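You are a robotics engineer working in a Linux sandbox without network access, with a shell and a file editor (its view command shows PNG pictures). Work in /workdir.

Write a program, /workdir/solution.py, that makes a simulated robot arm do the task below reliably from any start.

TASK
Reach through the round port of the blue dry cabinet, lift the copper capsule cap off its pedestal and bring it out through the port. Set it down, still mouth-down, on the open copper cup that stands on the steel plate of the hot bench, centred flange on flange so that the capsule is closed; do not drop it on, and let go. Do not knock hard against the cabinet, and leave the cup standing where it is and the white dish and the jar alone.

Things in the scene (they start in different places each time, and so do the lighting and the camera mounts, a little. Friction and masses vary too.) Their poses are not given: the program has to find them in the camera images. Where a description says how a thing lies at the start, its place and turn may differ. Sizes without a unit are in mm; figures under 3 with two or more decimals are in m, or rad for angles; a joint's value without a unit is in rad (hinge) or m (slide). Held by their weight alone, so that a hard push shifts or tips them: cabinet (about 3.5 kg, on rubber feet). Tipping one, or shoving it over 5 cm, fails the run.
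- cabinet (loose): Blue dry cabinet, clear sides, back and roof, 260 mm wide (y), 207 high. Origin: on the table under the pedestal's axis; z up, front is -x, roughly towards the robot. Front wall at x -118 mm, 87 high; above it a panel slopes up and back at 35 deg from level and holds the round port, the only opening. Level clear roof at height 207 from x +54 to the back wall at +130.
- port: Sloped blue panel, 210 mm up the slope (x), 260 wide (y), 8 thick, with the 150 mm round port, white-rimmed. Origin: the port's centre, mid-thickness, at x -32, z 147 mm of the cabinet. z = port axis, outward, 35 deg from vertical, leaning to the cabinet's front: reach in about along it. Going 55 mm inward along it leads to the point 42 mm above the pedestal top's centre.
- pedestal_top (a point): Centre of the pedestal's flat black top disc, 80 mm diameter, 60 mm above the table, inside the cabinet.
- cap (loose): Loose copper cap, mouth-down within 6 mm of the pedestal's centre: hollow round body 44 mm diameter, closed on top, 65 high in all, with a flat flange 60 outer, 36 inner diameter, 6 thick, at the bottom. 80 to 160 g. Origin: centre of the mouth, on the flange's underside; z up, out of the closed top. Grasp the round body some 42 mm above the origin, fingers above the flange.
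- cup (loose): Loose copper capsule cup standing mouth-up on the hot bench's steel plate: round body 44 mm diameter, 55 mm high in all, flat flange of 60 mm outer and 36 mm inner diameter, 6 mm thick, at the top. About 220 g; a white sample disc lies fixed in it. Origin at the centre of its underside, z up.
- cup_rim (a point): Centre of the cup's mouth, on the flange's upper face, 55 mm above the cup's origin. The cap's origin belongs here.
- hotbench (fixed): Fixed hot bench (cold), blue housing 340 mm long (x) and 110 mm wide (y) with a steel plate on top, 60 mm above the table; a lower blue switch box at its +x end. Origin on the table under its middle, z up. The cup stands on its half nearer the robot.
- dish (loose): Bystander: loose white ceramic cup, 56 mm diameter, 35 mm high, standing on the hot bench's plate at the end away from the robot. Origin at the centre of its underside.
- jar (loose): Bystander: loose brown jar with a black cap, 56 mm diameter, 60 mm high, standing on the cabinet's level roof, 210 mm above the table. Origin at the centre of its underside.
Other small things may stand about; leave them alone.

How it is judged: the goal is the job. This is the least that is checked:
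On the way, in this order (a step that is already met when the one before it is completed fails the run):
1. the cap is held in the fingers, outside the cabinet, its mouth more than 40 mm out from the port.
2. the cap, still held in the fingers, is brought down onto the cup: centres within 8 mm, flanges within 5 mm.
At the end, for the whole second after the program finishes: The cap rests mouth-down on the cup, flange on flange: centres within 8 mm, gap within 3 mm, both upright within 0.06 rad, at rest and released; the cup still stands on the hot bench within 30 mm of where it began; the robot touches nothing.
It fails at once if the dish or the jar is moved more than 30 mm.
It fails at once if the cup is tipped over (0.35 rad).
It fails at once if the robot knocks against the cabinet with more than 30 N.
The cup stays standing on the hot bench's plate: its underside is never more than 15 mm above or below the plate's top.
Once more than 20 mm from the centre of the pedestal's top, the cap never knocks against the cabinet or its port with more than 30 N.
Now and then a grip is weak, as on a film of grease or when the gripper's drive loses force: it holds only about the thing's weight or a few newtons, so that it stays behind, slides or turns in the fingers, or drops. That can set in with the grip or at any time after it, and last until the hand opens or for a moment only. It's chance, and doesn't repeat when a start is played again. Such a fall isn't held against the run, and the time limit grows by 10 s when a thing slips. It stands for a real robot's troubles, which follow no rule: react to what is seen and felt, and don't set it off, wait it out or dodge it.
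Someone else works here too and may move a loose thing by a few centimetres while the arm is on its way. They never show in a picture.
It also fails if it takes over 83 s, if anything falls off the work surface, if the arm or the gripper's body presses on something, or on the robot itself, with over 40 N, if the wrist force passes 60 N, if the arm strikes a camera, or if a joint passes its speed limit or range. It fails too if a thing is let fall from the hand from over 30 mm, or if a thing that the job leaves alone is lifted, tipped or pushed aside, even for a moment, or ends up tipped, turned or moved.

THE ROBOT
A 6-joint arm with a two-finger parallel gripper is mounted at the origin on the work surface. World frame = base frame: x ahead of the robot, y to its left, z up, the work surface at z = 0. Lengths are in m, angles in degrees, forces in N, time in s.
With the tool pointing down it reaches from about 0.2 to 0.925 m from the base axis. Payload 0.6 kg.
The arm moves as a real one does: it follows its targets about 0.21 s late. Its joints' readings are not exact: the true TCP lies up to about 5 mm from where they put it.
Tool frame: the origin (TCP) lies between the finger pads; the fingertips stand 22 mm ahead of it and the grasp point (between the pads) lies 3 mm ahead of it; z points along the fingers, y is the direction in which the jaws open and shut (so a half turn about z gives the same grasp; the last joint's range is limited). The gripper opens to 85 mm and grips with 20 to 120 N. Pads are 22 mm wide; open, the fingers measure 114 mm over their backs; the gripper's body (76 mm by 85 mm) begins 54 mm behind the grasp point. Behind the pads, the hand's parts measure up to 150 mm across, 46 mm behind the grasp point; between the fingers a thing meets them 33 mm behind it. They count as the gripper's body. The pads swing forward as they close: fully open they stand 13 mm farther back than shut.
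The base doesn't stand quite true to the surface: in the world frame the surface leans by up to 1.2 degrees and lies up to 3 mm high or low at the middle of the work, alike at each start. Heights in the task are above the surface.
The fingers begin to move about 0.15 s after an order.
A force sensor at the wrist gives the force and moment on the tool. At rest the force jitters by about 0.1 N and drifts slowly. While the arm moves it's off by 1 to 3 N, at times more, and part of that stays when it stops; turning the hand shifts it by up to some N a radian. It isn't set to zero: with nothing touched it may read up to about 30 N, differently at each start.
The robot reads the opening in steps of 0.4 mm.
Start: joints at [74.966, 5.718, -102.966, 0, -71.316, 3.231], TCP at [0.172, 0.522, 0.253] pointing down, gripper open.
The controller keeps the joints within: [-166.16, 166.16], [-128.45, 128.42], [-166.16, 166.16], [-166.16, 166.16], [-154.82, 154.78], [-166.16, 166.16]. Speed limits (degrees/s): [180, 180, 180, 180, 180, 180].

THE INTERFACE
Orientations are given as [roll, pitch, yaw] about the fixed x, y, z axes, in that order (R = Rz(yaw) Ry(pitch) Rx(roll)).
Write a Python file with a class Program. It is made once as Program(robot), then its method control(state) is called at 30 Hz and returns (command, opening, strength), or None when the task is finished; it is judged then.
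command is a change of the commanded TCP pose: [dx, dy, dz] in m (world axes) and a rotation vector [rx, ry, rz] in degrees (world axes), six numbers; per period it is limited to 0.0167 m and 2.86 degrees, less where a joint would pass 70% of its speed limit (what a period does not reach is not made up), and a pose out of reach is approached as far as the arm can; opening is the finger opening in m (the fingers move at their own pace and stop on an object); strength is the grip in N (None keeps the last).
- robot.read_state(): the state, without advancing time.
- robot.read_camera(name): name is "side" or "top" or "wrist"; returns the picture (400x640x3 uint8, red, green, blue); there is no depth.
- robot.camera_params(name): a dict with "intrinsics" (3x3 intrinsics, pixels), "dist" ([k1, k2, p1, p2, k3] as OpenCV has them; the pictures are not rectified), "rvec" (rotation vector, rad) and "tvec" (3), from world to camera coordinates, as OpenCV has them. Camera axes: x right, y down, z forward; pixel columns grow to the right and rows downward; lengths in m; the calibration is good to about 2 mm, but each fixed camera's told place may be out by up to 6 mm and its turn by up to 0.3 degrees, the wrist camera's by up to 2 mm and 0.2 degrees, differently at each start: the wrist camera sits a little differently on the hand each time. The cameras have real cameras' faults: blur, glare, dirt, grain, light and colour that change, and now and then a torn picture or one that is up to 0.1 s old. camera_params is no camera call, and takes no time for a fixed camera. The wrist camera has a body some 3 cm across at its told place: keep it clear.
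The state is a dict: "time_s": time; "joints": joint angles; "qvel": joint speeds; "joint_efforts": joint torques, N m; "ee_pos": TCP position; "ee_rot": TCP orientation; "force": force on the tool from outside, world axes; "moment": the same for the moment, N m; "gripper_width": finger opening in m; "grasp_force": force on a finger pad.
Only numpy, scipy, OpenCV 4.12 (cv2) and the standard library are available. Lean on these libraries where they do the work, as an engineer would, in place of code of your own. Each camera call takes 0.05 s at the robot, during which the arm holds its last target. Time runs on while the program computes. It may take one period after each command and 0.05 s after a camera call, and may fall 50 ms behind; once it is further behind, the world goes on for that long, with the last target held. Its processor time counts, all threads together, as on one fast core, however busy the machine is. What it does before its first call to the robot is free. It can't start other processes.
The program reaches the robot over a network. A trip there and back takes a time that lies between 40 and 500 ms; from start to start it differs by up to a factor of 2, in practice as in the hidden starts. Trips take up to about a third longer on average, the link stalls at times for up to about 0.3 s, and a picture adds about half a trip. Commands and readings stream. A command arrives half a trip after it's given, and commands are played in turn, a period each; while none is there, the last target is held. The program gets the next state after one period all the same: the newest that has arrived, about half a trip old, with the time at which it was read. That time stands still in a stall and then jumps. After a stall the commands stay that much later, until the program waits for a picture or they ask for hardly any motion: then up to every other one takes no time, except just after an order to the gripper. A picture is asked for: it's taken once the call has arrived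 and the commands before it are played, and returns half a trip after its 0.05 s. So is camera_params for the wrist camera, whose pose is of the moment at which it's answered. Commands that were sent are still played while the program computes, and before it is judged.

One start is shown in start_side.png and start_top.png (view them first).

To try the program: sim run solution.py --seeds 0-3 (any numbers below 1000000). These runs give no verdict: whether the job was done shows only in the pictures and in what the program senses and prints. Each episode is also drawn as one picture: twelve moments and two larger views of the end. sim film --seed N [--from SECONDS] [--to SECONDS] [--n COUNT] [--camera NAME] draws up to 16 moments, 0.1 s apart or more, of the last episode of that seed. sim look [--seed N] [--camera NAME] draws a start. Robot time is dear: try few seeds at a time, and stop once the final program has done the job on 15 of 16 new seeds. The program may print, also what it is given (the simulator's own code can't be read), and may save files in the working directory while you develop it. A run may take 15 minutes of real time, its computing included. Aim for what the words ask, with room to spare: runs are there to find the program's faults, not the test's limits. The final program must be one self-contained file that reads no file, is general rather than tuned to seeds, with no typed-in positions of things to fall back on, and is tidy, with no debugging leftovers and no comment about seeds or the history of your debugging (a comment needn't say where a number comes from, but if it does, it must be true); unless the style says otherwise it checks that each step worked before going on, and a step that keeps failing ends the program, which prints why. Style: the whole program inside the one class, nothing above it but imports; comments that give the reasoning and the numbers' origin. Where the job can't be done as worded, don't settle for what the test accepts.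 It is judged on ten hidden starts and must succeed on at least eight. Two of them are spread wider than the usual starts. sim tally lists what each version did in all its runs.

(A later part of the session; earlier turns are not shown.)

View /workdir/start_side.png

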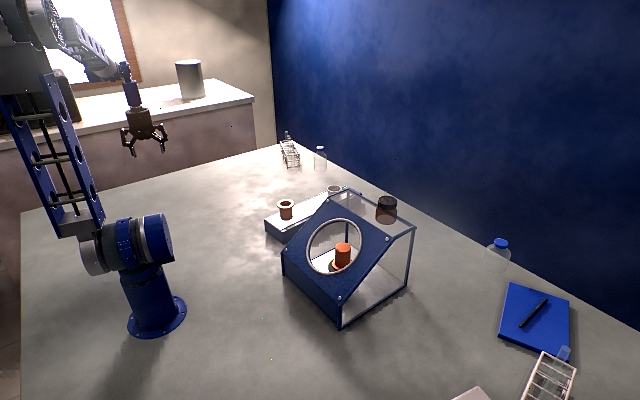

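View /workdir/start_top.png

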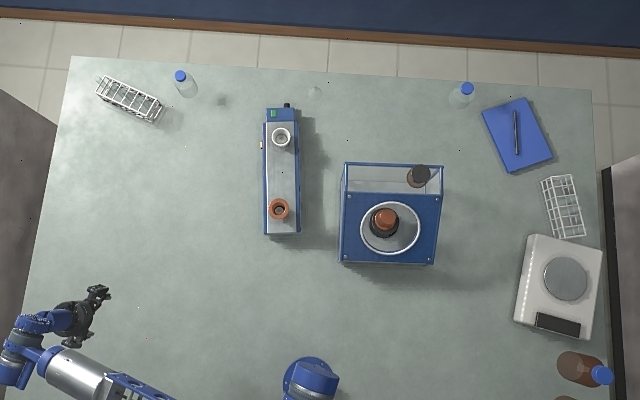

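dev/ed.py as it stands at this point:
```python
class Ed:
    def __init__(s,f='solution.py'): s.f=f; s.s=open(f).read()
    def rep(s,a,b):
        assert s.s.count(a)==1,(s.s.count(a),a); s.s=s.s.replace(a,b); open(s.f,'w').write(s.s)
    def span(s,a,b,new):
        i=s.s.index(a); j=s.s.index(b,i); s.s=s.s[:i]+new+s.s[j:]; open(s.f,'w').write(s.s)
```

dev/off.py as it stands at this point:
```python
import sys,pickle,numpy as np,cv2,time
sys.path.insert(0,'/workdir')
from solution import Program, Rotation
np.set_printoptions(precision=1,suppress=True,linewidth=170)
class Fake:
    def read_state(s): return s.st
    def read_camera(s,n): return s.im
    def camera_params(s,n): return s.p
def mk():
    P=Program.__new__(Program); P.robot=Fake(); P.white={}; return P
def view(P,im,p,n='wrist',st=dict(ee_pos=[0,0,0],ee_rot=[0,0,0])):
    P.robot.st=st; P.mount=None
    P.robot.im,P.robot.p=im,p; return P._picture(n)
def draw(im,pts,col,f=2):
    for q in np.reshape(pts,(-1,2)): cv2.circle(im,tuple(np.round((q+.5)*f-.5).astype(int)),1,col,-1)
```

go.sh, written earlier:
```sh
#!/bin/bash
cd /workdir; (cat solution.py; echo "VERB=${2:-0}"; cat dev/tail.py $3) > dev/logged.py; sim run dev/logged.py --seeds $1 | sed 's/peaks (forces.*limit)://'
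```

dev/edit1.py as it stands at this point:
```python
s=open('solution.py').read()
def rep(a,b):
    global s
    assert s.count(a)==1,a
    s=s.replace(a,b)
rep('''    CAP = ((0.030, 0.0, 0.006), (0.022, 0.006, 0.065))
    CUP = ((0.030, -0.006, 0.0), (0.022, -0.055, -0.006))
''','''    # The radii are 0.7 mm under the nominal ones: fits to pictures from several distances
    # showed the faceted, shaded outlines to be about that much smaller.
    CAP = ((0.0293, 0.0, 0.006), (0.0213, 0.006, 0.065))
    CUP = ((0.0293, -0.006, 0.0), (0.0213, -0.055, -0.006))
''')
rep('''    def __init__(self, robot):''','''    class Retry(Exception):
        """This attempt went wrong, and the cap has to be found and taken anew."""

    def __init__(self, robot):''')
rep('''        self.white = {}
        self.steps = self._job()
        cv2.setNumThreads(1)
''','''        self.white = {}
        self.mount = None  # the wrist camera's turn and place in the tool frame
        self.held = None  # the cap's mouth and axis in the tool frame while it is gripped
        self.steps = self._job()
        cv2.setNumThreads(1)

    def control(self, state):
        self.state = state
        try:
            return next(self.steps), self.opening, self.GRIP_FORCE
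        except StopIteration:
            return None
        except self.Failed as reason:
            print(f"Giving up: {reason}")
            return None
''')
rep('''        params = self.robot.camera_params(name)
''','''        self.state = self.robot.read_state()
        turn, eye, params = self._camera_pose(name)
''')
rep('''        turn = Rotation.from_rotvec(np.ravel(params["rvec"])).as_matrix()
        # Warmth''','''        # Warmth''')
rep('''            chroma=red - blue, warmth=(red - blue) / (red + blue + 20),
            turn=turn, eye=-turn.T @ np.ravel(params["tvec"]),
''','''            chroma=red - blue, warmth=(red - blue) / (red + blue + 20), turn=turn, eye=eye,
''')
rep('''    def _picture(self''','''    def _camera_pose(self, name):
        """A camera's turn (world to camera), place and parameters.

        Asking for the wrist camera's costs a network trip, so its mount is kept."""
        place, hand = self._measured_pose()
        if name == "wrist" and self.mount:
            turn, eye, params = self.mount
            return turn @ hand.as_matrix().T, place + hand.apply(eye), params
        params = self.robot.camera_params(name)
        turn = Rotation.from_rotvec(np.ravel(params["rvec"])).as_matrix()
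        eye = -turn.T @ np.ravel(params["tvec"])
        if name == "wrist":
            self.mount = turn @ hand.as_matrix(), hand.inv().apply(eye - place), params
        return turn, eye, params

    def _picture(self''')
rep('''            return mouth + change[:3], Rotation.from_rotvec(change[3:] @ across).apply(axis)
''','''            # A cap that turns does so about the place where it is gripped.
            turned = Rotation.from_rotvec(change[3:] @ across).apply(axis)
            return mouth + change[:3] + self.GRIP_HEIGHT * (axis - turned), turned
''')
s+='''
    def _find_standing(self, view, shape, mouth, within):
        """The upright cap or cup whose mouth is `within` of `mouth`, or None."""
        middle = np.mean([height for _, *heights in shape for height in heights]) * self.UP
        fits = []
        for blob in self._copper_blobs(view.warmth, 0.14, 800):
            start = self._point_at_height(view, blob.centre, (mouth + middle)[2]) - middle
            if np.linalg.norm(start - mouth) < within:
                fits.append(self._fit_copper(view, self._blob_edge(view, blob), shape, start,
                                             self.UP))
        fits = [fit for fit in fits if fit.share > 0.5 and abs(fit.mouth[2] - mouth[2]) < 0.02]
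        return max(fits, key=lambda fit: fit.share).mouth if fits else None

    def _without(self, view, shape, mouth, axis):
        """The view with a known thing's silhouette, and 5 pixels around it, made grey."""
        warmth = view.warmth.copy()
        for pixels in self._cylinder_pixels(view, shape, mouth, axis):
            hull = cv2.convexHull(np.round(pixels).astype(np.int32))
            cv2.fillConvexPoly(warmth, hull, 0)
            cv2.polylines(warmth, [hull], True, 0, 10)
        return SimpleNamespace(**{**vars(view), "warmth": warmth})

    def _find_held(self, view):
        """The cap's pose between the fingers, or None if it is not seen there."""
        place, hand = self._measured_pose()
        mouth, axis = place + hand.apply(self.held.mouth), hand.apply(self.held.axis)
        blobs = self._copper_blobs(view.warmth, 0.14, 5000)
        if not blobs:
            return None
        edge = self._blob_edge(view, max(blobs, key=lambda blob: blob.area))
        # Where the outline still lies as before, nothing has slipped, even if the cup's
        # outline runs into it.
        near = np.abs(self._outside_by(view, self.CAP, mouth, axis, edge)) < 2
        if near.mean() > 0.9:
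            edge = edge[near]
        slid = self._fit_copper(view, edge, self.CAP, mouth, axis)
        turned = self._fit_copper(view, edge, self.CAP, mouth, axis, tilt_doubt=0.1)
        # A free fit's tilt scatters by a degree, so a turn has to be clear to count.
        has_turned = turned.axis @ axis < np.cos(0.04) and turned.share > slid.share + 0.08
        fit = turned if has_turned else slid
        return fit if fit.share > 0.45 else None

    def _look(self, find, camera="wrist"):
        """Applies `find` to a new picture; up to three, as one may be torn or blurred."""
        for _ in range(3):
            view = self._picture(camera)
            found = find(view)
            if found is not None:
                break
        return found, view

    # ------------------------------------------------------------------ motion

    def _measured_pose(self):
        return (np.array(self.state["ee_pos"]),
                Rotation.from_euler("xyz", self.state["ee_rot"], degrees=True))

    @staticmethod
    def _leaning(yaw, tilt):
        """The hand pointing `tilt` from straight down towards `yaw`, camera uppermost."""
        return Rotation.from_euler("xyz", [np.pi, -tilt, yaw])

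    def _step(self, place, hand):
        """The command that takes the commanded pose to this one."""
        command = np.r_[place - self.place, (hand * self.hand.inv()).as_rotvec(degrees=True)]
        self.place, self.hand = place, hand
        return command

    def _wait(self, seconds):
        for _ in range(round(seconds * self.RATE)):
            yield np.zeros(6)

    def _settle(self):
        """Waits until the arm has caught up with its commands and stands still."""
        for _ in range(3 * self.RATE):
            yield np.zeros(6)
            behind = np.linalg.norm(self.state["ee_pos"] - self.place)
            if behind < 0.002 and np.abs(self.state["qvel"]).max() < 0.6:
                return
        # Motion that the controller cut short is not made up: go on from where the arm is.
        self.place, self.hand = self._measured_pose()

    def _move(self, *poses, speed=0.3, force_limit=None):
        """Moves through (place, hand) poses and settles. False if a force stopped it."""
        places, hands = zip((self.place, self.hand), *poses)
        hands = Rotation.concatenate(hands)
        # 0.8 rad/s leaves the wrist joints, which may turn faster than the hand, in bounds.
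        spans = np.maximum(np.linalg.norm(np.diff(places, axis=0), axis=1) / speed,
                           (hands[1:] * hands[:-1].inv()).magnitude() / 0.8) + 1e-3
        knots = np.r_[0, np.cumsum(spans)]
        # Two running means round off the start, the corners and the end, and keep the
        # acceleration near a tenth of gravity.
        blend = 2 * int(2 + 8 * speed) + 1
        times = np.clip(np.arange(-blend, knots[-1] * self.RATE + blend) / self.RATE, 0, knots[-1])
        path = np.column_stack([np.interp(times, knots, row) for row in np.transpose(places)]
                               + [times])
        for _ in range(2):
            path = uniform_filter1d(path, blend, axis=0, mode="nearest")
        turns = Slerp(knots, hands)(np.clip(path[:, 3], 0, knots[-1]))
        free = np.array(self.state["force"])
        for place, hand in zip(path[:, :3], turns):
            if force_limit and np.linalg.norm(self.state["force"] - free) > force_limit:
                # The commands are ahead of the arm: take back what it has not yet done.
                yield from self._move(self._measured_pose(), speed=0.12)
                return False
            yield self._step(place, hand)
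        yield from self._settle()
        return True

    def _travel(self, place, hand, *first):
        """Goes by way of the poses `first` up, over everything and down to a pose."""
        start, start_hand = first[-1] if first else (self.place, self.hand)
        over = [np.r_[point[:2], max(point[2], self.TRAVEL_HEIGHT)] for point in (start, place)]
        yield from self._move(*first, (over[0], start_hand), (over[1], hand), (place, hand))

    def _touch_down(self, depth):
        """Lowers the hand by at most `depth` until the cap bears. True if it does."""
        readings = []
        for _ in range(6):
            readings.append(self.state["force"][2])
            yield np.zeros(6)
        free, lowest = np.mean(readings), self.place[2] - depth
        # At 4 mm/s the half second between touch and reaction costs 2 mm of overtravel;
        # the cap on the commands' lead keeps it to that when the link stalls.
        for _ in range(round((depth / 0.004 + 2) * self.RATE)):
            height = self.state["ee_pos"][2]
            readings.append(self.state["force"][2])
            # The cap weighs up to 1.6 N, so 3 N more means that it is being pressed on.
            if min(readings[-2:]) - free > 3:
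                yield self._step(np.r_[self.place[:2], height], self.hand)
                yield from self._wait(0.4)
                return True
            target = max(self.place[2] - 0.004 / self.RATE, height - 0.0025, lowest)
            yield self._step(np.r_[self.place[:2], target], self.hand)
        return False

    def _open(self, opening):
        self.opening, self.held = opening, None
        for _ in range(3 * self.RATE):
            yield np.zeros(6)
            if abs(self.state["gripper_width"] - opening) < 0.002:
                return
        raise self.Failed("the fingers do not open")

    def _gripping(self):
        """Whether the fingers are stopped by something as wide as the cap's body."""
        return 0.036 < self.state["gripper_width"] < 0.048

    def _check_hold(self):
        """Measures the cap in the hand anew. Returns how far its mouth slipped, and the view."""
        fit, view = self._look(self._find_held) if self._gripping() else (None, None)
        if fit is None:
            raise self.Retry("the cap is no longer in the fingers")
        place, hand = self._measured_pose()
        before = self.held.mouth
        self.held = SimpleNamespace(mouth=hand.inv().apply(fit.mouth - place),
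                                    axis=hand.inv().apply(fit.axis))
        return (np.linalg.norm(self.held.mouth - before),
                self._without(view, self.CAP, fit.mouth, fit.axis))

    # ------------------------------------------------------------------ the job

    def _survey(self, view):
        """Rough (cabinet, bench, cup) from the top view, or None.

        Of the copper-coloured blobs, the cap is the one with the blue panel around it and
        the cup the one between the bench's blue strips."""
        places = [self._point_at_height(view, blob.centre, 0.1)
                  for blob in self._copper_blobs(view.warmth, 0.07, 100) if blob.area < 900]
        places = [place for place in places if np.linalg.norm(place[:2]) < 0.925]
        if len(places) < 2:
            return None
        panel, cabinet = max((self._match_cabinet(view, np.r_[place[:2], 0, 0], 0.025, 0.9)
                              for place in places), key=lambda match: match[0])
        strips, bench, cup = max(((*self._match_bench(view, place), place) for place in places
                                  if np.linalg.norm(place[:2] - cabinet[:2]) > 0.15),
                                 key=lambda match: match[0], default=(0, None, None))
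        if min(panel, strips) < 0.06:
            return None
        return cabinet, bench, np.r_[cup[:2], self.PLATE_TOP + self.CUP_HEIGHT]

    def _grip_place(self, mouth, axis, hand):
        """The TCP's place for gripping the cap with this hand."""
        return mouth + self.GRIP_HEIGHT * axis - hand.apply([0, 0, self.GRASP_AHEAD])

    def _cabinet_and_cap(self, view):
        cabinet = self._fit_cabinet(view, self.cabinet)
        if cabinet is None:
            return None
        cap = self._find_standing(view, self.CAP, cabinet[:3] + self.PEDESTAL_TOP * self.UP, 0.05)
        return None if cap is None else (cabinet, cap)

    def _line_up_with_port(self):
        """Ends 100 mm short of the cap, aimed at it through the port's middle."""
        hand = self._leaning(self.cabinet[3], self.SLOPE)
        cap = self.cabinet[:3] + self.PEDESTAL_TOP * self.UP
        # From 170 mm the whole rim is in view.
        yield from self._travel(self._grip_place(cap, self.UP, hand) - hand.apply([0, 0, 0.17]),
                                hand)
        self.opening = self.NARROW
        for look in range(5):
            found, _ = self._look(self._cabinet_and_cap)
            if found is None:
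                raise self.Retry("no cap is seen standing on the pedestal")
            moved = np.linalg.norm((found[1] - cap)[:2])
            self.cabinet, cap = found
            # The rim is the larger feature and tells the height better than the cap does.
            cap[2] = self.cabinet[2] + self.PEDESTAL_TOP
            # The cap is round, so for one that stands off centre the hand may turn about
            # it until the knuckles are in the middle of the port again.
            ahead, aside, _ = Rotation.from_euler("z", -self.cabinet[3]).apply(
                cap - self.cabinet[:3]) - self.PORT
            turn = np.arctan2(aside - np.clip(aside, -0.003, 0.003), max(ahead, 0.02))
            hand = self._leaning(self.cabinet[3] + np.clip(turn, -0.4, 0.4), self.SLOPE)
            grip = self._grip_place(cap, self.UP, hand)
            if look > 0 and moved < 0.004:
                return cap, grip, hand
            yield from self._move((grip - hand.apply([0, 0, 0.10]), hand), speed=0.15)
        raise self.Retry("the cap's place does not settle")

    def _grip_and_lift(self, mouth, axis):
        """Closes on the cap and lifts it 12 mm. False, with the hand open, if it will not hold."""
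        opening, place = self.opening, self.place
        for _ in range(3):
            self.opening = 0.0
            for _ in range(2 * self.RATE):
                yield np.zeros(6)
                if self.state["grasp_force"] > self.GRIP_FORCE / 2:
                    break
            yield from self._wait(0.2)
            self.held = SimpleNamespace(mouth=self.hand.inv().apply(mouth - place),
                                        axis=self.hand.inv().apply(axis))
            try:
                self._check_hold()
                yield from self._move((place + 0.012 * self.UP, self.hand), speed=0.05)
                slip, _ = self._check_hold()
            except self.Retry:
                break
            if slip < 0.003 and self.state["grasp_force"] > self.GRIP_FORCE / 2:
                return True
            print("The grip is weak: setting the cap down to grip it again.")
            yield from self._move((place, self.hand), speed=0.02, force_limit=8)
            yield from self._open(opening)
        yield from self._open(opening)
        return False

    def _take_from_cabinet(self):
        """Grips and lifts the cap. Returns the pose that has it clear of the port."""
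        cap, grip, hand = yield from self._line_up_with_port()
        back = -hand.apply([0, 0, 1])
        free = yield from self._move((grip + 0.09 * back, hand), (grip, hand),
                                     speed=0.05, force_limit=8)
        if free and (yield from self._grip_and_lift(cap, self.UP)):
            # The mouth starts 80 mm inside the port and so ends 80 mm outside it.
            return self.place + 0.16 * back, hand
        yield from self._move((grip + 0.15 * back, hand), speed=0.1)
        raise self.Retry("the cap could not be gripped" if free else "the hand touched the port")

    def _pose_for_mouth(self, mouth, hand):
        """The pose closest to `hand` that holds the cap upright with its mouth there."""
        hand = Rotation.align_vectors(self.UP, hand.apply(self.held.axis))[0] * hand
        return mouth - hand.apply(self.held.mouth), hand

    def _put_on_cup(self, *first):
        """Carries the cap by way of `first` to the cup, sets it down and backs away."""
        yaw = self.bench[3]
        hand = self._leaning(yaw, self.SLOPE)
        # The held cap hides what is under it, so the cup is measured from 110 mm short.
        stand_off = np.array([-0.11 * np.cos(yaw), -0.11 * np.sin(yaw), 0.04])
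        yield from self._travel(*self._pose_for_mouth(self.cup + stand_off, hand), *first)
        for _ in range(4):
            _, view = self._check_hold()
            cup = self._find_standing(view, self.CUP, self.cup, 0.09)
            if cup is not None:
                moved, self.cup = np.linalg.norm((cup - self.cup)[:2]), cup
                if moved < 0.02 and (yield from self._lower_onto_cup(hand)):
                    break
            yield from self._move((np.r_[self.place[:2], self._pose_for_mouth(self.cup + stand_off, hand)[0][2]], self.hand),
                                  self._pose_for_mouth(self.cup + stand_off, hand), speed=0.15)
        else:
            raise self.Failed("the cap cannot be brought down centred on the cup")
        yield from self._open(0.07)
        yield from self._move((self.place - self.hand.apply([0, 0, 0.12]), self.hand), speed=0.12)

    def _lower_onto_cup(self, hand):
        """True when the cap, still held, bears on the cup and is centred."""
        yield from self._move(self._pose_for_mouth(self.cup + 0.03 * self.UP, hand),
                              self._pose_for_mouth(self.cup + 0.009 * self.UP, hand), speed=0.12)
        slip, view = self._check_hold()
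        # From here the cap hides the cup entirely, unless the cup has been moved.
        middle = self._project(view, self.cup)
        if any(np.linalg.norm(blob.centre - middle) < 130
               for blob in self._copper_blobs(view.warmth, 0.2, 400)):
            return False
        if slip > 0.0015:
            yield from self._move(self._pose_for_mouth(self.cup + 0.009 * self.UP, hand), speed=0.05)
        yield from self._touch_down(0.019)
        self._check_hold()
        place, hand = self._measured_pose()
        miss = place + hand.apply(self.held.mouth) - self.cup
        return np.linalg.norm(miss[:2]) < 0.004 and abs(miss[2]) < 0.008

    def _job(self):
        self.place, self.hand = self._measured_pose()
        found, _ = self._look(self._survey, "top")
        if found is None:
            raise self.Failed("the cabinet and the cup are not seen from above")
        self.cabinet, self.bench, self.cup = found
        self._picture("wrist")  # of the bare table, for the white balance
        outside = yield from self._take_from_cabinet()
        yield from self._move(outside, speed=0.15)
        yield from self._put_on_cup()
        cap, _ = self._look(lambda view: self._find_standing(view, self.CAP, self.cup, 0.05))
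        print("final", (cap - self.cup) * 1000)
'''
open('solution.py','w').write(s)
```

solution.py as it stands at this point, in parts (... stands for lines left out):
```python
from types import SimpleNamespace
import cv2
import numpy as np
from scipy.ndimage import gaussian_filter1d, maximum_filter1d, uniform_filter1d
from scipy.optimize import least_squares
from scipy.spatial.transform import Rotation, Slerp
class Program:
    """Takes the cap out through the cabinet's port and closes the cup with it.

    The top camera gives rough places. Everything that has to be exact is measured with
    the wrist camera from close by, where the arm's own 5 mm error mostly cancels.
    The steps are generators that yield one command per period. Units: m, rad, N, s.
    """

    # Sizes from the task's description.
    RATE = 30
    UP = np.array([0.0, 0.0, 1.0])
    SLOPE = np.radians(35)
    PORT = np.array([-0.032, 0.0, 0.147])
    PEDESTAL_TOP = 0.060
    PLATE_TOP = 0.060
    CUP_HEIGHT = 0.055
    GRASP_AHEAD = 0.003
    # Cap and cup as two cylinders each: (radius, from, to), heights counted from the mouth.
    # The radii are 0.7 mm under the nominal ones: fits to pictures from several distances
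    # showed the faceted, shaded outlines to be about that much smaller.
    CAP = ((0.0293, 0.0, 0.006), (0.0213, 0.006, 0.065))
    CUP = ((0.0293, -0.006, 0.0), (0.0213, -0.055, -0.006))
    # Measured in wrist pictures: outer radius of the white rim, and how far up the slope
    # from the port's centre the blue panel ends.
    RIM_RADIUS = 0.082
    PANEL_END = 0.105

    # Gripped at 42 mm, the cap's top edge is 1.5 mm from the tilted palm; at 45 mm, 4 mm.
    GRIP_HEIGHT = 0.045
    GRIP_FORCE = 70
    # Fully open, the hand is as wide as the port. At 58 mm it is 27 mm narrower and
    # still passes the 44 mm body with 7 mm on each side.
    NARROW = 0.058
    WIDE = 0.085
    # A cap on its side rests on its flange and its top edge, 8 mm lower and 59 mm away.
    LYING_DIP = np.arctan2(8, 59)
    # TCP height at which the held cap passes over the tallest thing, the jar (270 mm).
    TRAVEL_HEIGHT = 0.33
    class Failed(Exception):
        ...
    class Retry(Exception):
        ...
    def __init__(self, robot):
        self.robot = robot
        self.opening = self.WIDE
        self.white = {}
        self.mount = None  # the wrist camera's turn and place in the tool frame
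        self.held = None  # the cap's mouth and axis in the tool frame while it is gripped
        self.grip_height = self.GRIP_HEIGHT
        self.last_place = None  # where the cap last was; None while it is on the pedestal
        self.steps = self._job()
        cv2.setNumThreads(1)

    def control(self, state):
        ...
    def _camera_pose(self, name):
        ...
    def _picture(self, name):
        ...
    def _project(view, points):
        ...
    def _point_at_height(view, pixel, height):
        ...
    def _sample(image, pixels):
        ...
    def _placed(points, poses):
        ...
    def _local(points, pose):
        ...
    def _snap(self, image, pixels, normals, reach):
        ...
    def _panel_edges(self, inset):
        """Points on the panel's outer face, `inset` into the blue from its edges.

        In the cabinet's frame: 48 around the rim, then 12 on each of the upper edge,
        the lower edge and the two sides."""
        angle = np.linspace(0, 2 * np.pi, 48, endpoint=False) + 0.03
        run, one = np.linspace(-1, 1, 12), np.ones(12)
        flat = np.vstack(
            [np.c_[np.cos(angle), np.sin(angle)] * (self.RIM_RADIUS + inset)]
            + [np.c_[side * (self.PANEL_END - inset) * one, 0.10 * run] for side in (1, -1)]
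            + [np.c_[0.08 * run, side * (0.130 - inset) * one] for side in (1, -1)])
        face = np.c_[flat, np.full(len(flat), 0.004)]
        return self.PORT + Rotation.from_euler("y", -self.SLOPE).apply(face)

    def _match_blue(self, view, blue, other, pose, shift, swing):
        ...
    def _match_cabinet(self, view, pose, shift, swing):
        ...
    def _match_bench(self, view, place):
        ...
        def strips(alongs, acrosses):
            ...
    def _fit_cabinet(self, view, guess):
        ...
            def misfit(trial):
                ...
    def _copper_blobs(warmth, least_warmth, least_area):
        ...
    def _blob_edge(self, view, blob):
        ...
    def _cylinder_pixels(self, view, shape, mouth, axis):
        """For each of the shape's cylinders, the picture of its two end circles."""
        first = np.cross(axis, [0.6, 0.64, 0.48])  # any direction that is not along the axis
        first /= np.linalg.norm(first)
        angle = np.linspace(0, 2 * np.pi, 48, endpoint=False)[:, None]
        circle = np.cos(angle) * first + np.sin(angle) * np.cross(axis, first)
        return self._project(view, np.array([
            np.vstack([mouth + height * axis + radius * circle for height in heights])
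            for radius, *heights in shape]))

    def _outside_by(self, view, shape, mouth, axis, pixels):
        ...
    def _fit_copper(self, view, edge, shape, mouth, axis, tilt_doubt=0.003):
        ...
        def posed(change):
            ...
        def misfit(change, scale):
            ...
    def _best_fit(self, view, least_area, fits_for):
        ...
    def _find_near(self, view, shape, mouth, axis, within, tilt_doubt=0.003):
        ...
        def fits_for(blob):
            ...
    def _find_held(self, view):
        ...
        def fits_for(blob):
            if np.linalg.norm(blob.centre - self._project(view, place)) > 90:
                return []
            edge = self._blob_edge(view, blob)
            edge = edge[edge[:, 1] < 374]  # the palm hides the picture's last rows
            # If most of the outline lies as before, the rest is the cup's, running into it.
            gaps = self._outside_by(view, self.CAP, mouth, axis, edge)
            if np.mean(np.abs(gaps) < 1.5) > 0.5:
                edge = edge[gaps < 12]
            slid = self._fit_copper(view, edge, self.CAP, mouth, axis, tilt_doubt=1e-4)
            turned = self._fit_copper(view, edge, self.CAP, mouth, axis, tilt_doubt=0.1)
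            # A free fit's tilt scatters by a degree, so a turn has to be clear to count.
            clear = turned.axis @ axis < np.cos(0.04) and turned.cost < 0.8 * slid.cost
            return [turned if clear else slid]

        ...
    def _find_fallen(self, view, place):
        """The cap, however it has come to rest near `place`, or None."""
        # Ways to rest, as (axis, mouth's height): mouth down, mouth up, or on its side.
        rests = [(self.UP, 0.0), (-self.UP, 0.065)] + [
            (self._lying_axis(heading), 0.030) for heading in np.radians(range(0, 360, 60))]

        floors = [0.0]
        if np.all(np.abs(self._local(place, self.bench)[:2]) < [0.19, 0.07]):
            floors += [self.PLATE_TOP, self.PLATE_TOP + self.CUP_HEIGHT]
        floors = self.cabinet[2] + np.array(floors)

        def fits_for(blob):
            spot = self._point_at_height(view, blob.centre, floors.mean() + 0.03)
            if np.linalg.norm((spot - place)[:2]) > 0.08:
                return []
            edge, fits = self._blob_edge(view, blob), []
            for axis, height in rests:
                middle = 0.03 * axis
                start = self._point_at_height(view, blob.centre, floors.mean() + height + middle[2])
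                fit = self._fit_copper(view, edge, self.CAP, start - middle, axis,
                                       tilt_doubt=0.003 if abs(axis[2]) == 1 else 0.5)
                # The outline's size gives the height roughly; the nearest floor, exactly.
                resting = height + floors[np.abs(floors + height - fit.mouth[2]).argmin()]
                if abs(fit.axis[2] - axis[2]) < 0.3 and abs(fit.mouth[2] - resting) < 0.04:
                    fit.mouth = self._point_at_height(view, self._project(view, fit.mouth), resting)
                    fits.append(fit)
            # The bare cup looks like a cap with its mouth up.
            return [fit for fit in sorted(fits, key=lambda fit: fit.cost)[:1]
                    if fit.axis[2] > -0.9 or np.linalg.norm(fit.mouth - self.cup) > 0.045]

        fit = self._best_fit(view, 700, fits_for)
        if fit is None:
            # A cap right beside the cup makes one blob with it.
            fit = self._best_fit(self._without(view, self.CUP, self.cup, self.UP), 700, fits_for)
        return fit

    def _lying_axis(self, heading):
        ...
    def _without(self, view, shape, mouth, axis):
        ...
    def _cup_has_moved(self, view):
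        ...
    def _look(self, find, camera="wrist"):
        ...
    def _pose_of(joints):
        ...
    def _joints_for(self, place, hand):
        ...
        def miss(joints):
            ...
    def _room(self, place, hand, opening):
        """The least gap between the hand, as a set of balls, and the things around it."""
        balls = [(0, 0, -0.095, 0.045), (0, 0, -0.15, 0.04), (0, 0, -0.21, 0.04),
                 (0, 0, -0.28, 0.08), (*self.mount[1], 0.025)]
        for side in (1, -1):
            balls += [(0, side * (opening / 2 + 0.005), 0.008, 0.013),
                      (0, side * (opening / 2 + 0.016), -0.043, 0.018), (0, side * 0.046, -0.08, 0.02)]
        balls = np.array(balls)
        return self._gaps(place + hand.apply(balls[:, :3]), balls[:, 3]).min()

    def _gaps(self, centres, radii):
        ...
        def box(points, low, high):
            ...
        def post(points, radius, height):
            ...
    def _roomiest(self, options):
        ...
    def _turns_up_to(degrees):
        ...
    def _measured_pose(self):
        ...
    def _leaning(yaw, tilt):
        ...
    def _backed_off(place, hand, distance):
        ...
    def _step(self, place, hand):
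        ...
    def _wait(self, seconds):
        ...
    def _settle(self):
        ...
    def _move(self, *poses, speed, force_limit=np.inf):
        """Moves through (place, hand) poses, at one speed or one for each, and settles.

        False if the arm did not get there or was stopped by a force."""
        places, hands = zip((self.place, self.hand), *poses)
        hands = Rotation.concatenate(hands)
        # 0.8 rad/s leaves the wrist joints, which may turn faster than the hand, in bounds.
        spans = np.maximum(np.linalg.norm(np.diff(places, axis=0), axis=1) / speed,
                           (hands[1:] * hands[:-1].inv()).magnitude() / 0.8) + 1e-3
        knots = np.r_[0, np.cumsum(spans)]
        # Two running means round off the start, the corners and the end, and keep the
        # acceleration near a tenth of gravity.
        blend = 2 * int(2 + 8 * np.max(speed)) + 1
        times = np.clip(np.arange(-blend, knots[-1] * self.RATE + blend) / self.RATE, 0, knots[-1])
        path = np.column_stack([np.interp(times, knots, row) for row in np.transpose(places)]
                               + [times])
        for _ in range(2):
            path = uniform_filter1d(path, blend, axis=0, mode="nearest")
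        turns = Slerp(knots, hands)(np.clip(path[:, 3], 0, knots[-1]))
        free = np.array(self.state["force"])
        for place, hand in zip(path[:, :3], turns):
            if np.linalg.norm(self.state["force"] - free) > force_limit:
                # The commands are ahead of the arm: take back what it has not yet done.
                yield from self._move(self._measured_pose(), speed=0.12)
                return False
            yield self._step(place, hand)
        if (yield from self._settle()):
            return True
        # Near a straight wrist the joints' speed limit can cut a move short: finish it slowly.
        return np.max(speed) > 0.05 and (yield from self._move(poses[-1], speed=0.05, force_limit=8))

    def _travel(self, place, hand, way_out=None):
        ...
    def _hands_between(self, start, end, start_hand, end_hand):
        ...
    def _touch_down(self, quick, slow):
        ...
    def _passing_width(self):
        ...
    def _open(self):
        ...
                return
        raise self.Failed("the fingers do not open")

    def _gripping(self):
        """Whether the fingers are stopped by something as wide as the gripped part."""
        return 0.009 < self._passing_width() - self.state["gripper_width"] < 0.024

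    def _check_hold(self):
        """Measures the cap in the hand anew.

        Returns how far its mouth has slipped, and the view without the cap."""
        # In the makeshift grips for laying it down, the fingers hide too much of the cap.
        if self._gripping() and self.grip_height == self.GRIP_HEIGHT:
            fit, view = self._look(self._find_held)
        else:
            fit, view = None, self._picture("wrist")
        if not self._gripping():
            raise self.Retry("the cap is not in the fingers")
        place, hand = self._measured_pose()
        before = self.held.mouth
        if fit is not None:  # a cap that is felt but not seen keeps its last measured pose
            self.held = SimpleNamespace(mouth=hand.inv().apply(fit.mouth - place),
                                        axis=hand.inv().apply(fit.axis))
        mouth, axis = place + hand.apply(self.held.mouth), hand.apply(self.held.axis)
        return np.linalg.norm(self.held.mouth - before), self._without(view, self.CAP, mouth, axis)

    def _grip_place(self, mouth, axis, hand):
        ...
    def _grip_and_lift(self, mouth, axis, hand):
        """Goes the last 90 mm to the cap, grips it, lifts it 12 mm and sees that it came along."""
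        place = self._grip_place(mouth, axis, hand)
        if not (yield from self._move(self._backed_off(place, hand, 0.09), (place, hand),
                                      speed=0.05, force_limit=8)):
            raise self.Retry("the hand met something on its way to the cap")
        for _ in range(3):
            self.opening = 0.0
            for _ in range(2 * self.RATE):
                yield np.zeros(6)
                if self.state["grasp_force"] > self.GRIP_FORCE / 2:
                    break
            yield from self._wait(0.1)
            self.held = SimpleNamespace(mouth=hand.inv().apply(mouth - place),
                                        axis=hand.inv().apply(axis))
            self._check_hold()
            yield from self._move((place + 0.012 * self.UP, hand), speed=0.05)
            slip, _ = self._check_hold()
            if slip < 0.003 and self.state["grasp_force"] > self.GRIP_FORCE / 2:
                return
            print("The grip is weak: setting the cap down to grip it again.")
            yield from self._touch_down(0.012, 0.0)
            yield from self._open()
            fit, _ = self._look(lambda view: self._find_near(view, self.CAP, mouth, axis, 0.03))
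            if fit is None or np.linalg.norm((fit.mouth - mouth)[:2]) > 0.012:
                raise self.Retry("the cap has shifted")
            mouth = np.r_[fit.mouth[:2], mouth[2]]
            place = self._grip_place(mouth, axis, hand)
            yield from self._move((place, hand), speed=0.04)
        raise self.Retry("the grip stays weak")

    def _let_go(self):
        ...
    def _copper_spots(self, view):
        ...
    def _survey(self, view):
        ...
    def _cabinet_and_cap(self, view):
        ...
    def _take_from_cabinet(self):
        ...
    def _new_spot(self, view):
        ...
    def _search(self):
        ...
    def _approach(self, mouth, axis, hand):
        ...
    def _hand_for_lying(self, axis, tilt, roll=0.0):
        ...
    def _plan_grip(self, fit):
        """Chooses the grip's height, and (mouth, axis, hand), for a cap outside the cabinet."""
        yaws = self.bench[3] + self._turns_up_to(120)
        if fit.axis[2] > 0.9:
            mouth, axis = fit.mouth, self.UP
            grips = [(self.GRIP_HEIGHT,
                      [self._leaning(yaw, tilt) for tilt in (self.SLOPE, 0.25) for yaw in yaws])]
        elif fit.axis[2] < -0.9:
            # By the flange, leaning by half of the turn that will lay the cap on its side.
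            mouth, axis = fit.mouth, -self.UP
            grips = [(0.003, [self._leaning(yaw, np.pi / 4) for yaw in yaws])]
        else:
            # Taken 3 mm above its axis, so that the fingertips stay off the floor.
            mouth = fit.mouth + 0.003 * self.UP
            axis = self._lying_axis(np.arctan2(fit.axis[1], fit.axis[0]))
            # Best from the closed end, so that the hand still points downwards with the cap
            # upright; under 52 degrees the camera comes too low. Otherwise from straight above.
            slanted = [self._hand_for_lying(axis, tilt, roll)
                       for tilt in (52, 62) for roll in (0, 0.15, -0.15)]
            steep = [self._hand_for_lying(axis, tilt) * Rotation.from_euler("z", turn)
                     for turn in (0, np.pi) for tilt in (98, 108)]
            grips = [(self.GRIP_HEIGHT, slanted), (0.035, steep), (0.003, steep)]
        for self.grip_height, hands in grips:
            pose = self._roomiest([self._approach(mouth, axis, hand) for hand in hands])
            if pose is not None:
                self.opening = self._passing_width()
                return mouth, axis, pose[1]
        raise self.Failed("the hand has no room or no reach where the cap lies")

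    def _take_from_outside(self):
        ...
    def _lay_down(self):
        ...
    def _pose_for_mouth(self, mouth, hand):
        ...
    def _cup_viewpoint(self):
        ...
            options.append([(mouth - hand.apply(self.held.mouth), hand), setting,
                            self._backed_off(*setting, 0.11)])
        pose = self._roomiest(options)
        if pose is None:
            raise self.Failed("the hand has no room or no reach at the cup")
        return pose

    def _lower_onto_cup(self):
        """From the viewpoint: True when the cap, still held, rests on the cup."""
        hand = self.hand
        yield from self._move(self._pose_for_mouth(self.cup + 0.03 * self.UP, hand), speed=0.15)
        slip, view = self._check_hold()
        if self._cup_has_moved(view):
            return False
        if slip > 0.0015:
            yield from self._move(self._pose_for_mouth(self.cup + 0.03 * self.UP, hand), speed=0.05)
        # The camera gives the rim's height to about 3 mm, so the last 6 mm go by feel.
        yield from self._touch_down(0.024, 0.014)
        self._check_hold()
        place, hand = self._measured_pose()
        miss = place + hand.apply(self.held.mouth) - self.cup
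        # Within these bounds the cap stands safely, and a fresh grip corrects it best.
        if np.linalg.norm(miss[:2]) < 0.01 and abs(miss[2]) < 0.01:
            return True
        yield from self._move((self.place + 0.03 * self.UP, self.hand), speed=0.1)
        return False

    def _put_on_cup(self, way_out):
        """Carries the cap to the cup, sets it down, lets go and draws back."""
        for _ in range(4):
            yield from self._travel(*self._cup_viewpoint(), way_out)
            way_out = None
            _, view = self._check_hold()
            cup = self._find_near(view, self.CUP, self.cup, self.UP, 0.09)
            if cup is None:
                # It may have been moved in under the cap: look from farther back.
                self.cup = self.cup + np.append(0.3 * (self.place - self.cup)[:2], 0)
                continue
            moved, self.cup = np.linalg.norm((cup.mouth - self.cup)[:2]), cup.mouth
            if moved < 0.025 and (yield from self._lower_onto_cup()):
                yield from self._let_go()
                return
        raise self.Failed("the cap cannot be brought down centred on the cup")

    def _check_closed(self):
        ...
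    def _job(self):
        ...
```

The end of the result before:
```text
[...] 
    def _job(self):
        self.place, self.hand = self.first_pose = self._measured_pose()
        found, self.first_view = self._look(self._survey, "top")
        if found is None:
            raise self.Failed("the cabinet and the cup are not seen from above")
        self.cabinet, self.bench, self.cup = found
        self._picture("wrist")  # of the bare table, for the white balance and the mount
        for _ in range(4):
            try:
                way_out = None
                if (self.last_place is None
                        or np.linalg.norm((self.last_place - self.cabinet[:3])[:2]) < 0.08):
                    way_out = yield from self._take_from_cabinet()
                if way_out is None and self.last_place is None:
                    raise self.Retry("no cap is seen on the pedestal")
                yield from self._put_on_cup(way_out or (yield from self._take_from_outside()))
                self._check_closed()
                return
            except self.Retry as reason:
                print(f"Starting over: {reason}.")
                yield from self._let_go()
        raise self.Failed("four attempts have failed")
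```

```bash
cd /workdir; cat > dev/edit7.py <<'E'
from ed import Ed
e=Ed()
e.rep("# Sizes from the task's description.","# Figures from the task's description.")
e.rep('''    GRASP_AHEAD = 0.003
''','''    PANEL_HALF_LENGTH = 0.105
    GRASP_AHEAD = 0.003
''')
e.span("    # Measured in wrist pictures: outer","\n    # Gripped at 42",'''    # The white rim's outer radius; with it, wrist pictures from several distances agree.
    RIM_RADIUS = 0.082
''')
e.rep("side * (self.PANEL_END - inset) * one, 0.10 * run] for side in (1, -1)]","side * (self.PANEL_HALF_LENGTH - inset) * one, 0.10 * run]\n               for side in (1, -1)]")
e.rep("endpoint=False) + 0.03","endpoint=False)")
e.rep("    GRIP_FORCE = 70\n","    # Some 40 times the cap's greatest weight, so that a sound grip does not let it turn.\n    GRIP_FORCE = 70\n")
e.rep('''        self.opening = self.WIDE
        self.white = {}
''','''        self.state = None
        self.place = self.hand = None  # the commanded TCP position and Rotation
        self.opening = self.WIDE
        self.cabinet = self.bench = None  # (x, y, z, yaw)
        self.cup = None  # the centre of its rim
        self.first_pose = self.first_view = None  # the arm and the top view at the start
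        self.white = {}  # the colour of grey, for each camera
''')
e.rep("if np.mean(np.abs(gaps) < 1.5) > 0.5:","if np.mean(np.abs(gaps) < 2.5) > 0.45:")
e.rep("# If most of the outline lies","# If much of the outline lies")
e.rep("(0, 360, 60))]\n\n","(0, 360, 60))]\n")
e.rep('''        for self.grip_height, hands in grips:
''','''        for height, hands in grips:
            self.grip_height = height
''')
e.rep('''            yield from self._move((place + 0.012 * self.UP, hand), speed=0.05)
            slip, _ = self._check_hold()
            if slip < 0.003 and self.state["grasp_force"] > self.GRIP_FORCE / 2:
                return
            print("The grip is weak: setting the cap down to grip it again.")
            yield from self._touch_down(0.012, 0.0)
''','''            if self._squeezing():
                yield from self._move((place + 0.012 * self.UP, hand), speed=0.05)
                slip, _ = self._check_hold()
                # Without a slip, two measurements differ by a millimetre or two.
                if slip < 0.003 and self._squeezing():
                    return
                yield from self._touch_down(0.012, 0.0)
            print("The grip is weak: opening to grip again.")
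''')
e.rep('''                if self.state["grasp_force"] > self.GRIP_FORCE / 2:
                    break''','''                if self._squeezing():
                    break''')
e.rep('''    def _check_hold(self):''','''    def _squeezing(self):
        return self.state["grasp_force"] > self.GRIP_FORCE / 2

    def _check_hold(self):''')
e.rep("        hand = self.hand\n        yield from self._move(self._pose_for_mouth","        hand, held = self.hand, self.held\n        yield from self._move(self._pose_for_mouth")
e.rep('''        if self._cup_has_moved(view):
            return False''','''        if self._cup_has_moved(view):
            self.held = held  # the cup's outline has spoilt this measurement
            return False''')
e.rep('''            _, view = self._check_hold()
            cup = self._find_near(view, self.CUP, self.cup, self.UP, 0.09)
''','''            cup = self._measure_cup()
''')
e.rep("np.linalg.norm((cup.mouth - self.cup)[:2]), cup.mouth","np.linalg.norm((cup - self.cup)[:2]), cup")
e.rep('''    def _lower_onto_cup(self):''','''    def _measure_cup(self):
        """The rim's centre once two pictures agree on it, or None."""
        seen = []
        for _ in range(4):
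            _, view = self._check_hold()
            fit = self._find_near(view, self.CUP, self.cup, self.UP, 0.09)
            if fit is not None:
                for other in seen:
                    if np.linalg.norm((fit.mouth - other)[:2]) < 0.002:
                        return (fit.mouth + other) / 2
                seen.append(fit.mouth)
        return None

    def _lower_onto_cup(self):''')
e.rep("-0.043, 0.018), (0, side * 0.046, -0.08, 0.02)]","-0.043, 0.018),\n                      (0, side * 0.046, -0.08, 0.02)]")
e.rep("        balls = [(0, 0, -0.095","        # (x, y, z, radius) in the tool frame: body, shaft, wrist and camera, then the fingers.\n        balls = [(0, 0, -0.095")
e.rep("        return np.max(speed) > 0.05 and (yield from self._move(poses[-1], speed=0.05, force_limit=8))","        if np.max(speed) > 0.05:\n            return (yield from self._move(poses[-1], speed=0.05, force_limit=8))\n        return False")
E
python3 dev/edit7.py; awk 'length>100{print FILENAME": "FNR": "$0}' solution.py
cat > dev/t8.py <<'E'
from off import *
from types import SimpleNamespace as N
from scipy.optimize import least_squares
g=np.random.default_rng(0); n=0; W=[]
while n<60:
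    P=Program(None); P.mount=(None,np.array([.0761,.0032,-.1196]),None)
    P.cabinet=np.array([g.uniform(.44,.74),g.uniform(-.4,.4),0,g.uniform(-.45,.45)]); P.bench=np.array([g.uniform(.45,.72),g.uniform(-.4,.4),0,g.uniform(-.5,.5)])
    if n%3==0: P.cabinet[1]*=.25; P.cabinet[3]=np.arctan2(P.cabinet[1],P.cabinet[0])+g.uniform(-.15,.15)
    c=P._local(P._placed(np.array([[x,y,0] for x in(-.17,0,.22) for y in(-.055,.055)]),P.bench),P.cabinet)
    if np.abs(c[:,1]).min()<.14 or np.ptp(np.sign(c[:,1])): continue
    n+=1; P.cup=P._placed(np.array([[g.uniform(-.13,.05),0,.115]]),P.bench)[0]
    P.hand=P._leaning(P.cabinet[3],P.SLOPE); m=P.cabinet[:3]+[0,0,.072]; P.place=P._grip_place(m,P.UP,P.hand)
    P.held=N(mouth=P.hand.inv().apply(m-P.place),axis=P.hand.inv().apply(P.UP)); P.state=dict(force=np.zeros(3),gripper_width=.042)
    def settle(): return True; yield
    P._settle=settle
    try: vp=P._cup_viewpoint()
    except P.Failed as x: print('FAIL',P.cup*1000,P._local(P.cup,P.cabinet)*1000); continue
    b=np.arctan2(m[1],m[0]); q=np.array([b,.1,-1.9,0,-1.2,b-P.cabinet[3]]); Q=[]; G=[]
    for _ in P._travel(*vp,P._backed_off(P.place,P.hand,.16)):
        R=P.hand.as_matrix()
        def f(q): p,t=P._pose_of(q); return np.r_[p-P.place,.3*(t-R).ravel()]
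        q=least_squares(f,q,method='lm').x; Q.append(np.degrees(q))
        if len(Q)>33: G.append(min(P._room(P.place,P.hand,.044),P._gaps((P.place+P.hand.apply(P.held.mouth))[None],.03)[0]))
    Q=np.array(Q); W.append((np.abs(np.diff(Q,axis=0)).max()*30,Q[:,4].max(),np.abs(Q[:,5]).max(),Q[:,2].min(),min(G)*1000,np.hypot(*P.cup[:2])*1000))
W=np.array(W); print('speed j5 j6 j3 gap r'); print(W[np.argsort(-W[:,0])[:6]]); print(W.min(0),W.max(0))
E
python3 dev/t8.py; dev/go.sh 15 0 dev/drop.py
```

```text
solution.py: 769:             yield from self._move(self._backed_off(self._grip_place(cap, self.UP, hand), hand, 0.10),
solution.py: 778:             gain = warmth - max(0, cv2.getRectSubPix(self.first_view.warmth, (19, 19), pixel).mean())
speed j5 j6 j3 gap r
[[ 138.5  -38.8   97.  -146.    30.1  496. ]
 [ 126.1  -16.    92.1 -137.6   24.9  649.8]
 [ 125.1  -28.8   83.5 -136.    28.   583.2]
 [ 120.9  -25.5   77.1 -132.8   31.8  606.8]
 [ 116.5  -27.1   87.1 -153.3   32.8  411.1]
 [ 114.   -27.8   98.1 -142.9   26.3  572.4]]
[  30.3  -43.     7.5 -153.3   22.4  410.5] [ 138.5  -12.4  113.9 -102.8   37.9  808.7]
seed 15: stopped at 83.00 s: out of time (83.0 s, 2.92 s of it while the program computed)
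   {'wrist_N': 11.31, 'joint_speed': 0.64}
  printed:
    id 86802
    4.9 #2 cap [608.4 174.5  60.2] d [ 4.1  1.7 -1.6] 1.0
    7.1 #3 cap [607.6 174.6  61.8] d [3.  1.7 0.3] 1.0
    11.3 #4 held slip 1.5 [  2.1   1.5 -47.6] [ 0. -0.] [0.83, 0.91] gf 72
    14.5 #5 TEST DROP [447.9  54.5 238.1]
    14.9 #5 FORCE LOST [455.9  70.6 241.1] 0.044576000000000005
    Starting over: the cap is not in the fingers.
    22.1 #8 fallen [369.  109.8 100. ] [373.5 109.2  66.5] [  -0.     0.4 -100. ] 0.92
    25.7 #9 cap [374.8 110.   67.8] d [1.3 0.8 1.3] 0.92
    40.8 #11 touch after 22.6 peak 13.0 end 7.7
    Starting over: the cap had to be laid down for a better grip.
    46.9 #12 fallen [323.4  -7.2  35.7] [316.   -1.5  31.5] [-34.2 -92.7 -15.1] 0.99
    51.7 #13 cap [316.8  -3.6  31.8] d [ 0.8 -2.  -2.6] 0.96
    55.9 #14 held slip 3.3 [ -8.7   1.8 -45.3] [16.8 -0. ] [0.6, 0.62, 0.65, 0.72, 0.51, 0.47] gf 71
    62.5 #16 cup [ 445.6 -193.5  113.2] d [ 0.6 -4.1 -1.8] 0.93
    63.0 #17 cup [ 445.  -193.2  114.1] d [-0.  -3.8 -0.9] 0.88
    65.3 #18 CUP MOVED
    68.5 #21 cup [ 445.9 -193.3  112.6] d [ 0.7  0.  -1.1] 0.92
    69.8 #24 cup [ 445.9 -193.3  112.6] d [ 0.6  0.  -1.1] 0.92
    72.2 #25 CUP MOVED
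    75.6 #28 cup [ 445.7 -193.3  113.1] d [-0.3  0.1  0.5] 0.89
    76.9 #31 cup [ 445.7 -193.3  113. ] d [-0.2  0.   0.4] 0.91
    79.3 #32 CUP MOVED
    82.8 #32 NOT SETTLED [-2.5 -0.5  1.1] [ -37.2  -31.9 -141.9   27.8  -42.3  -48.6]
seed 15 drawn, picture: /workdir/pics/film_43_15.png
1 run
```

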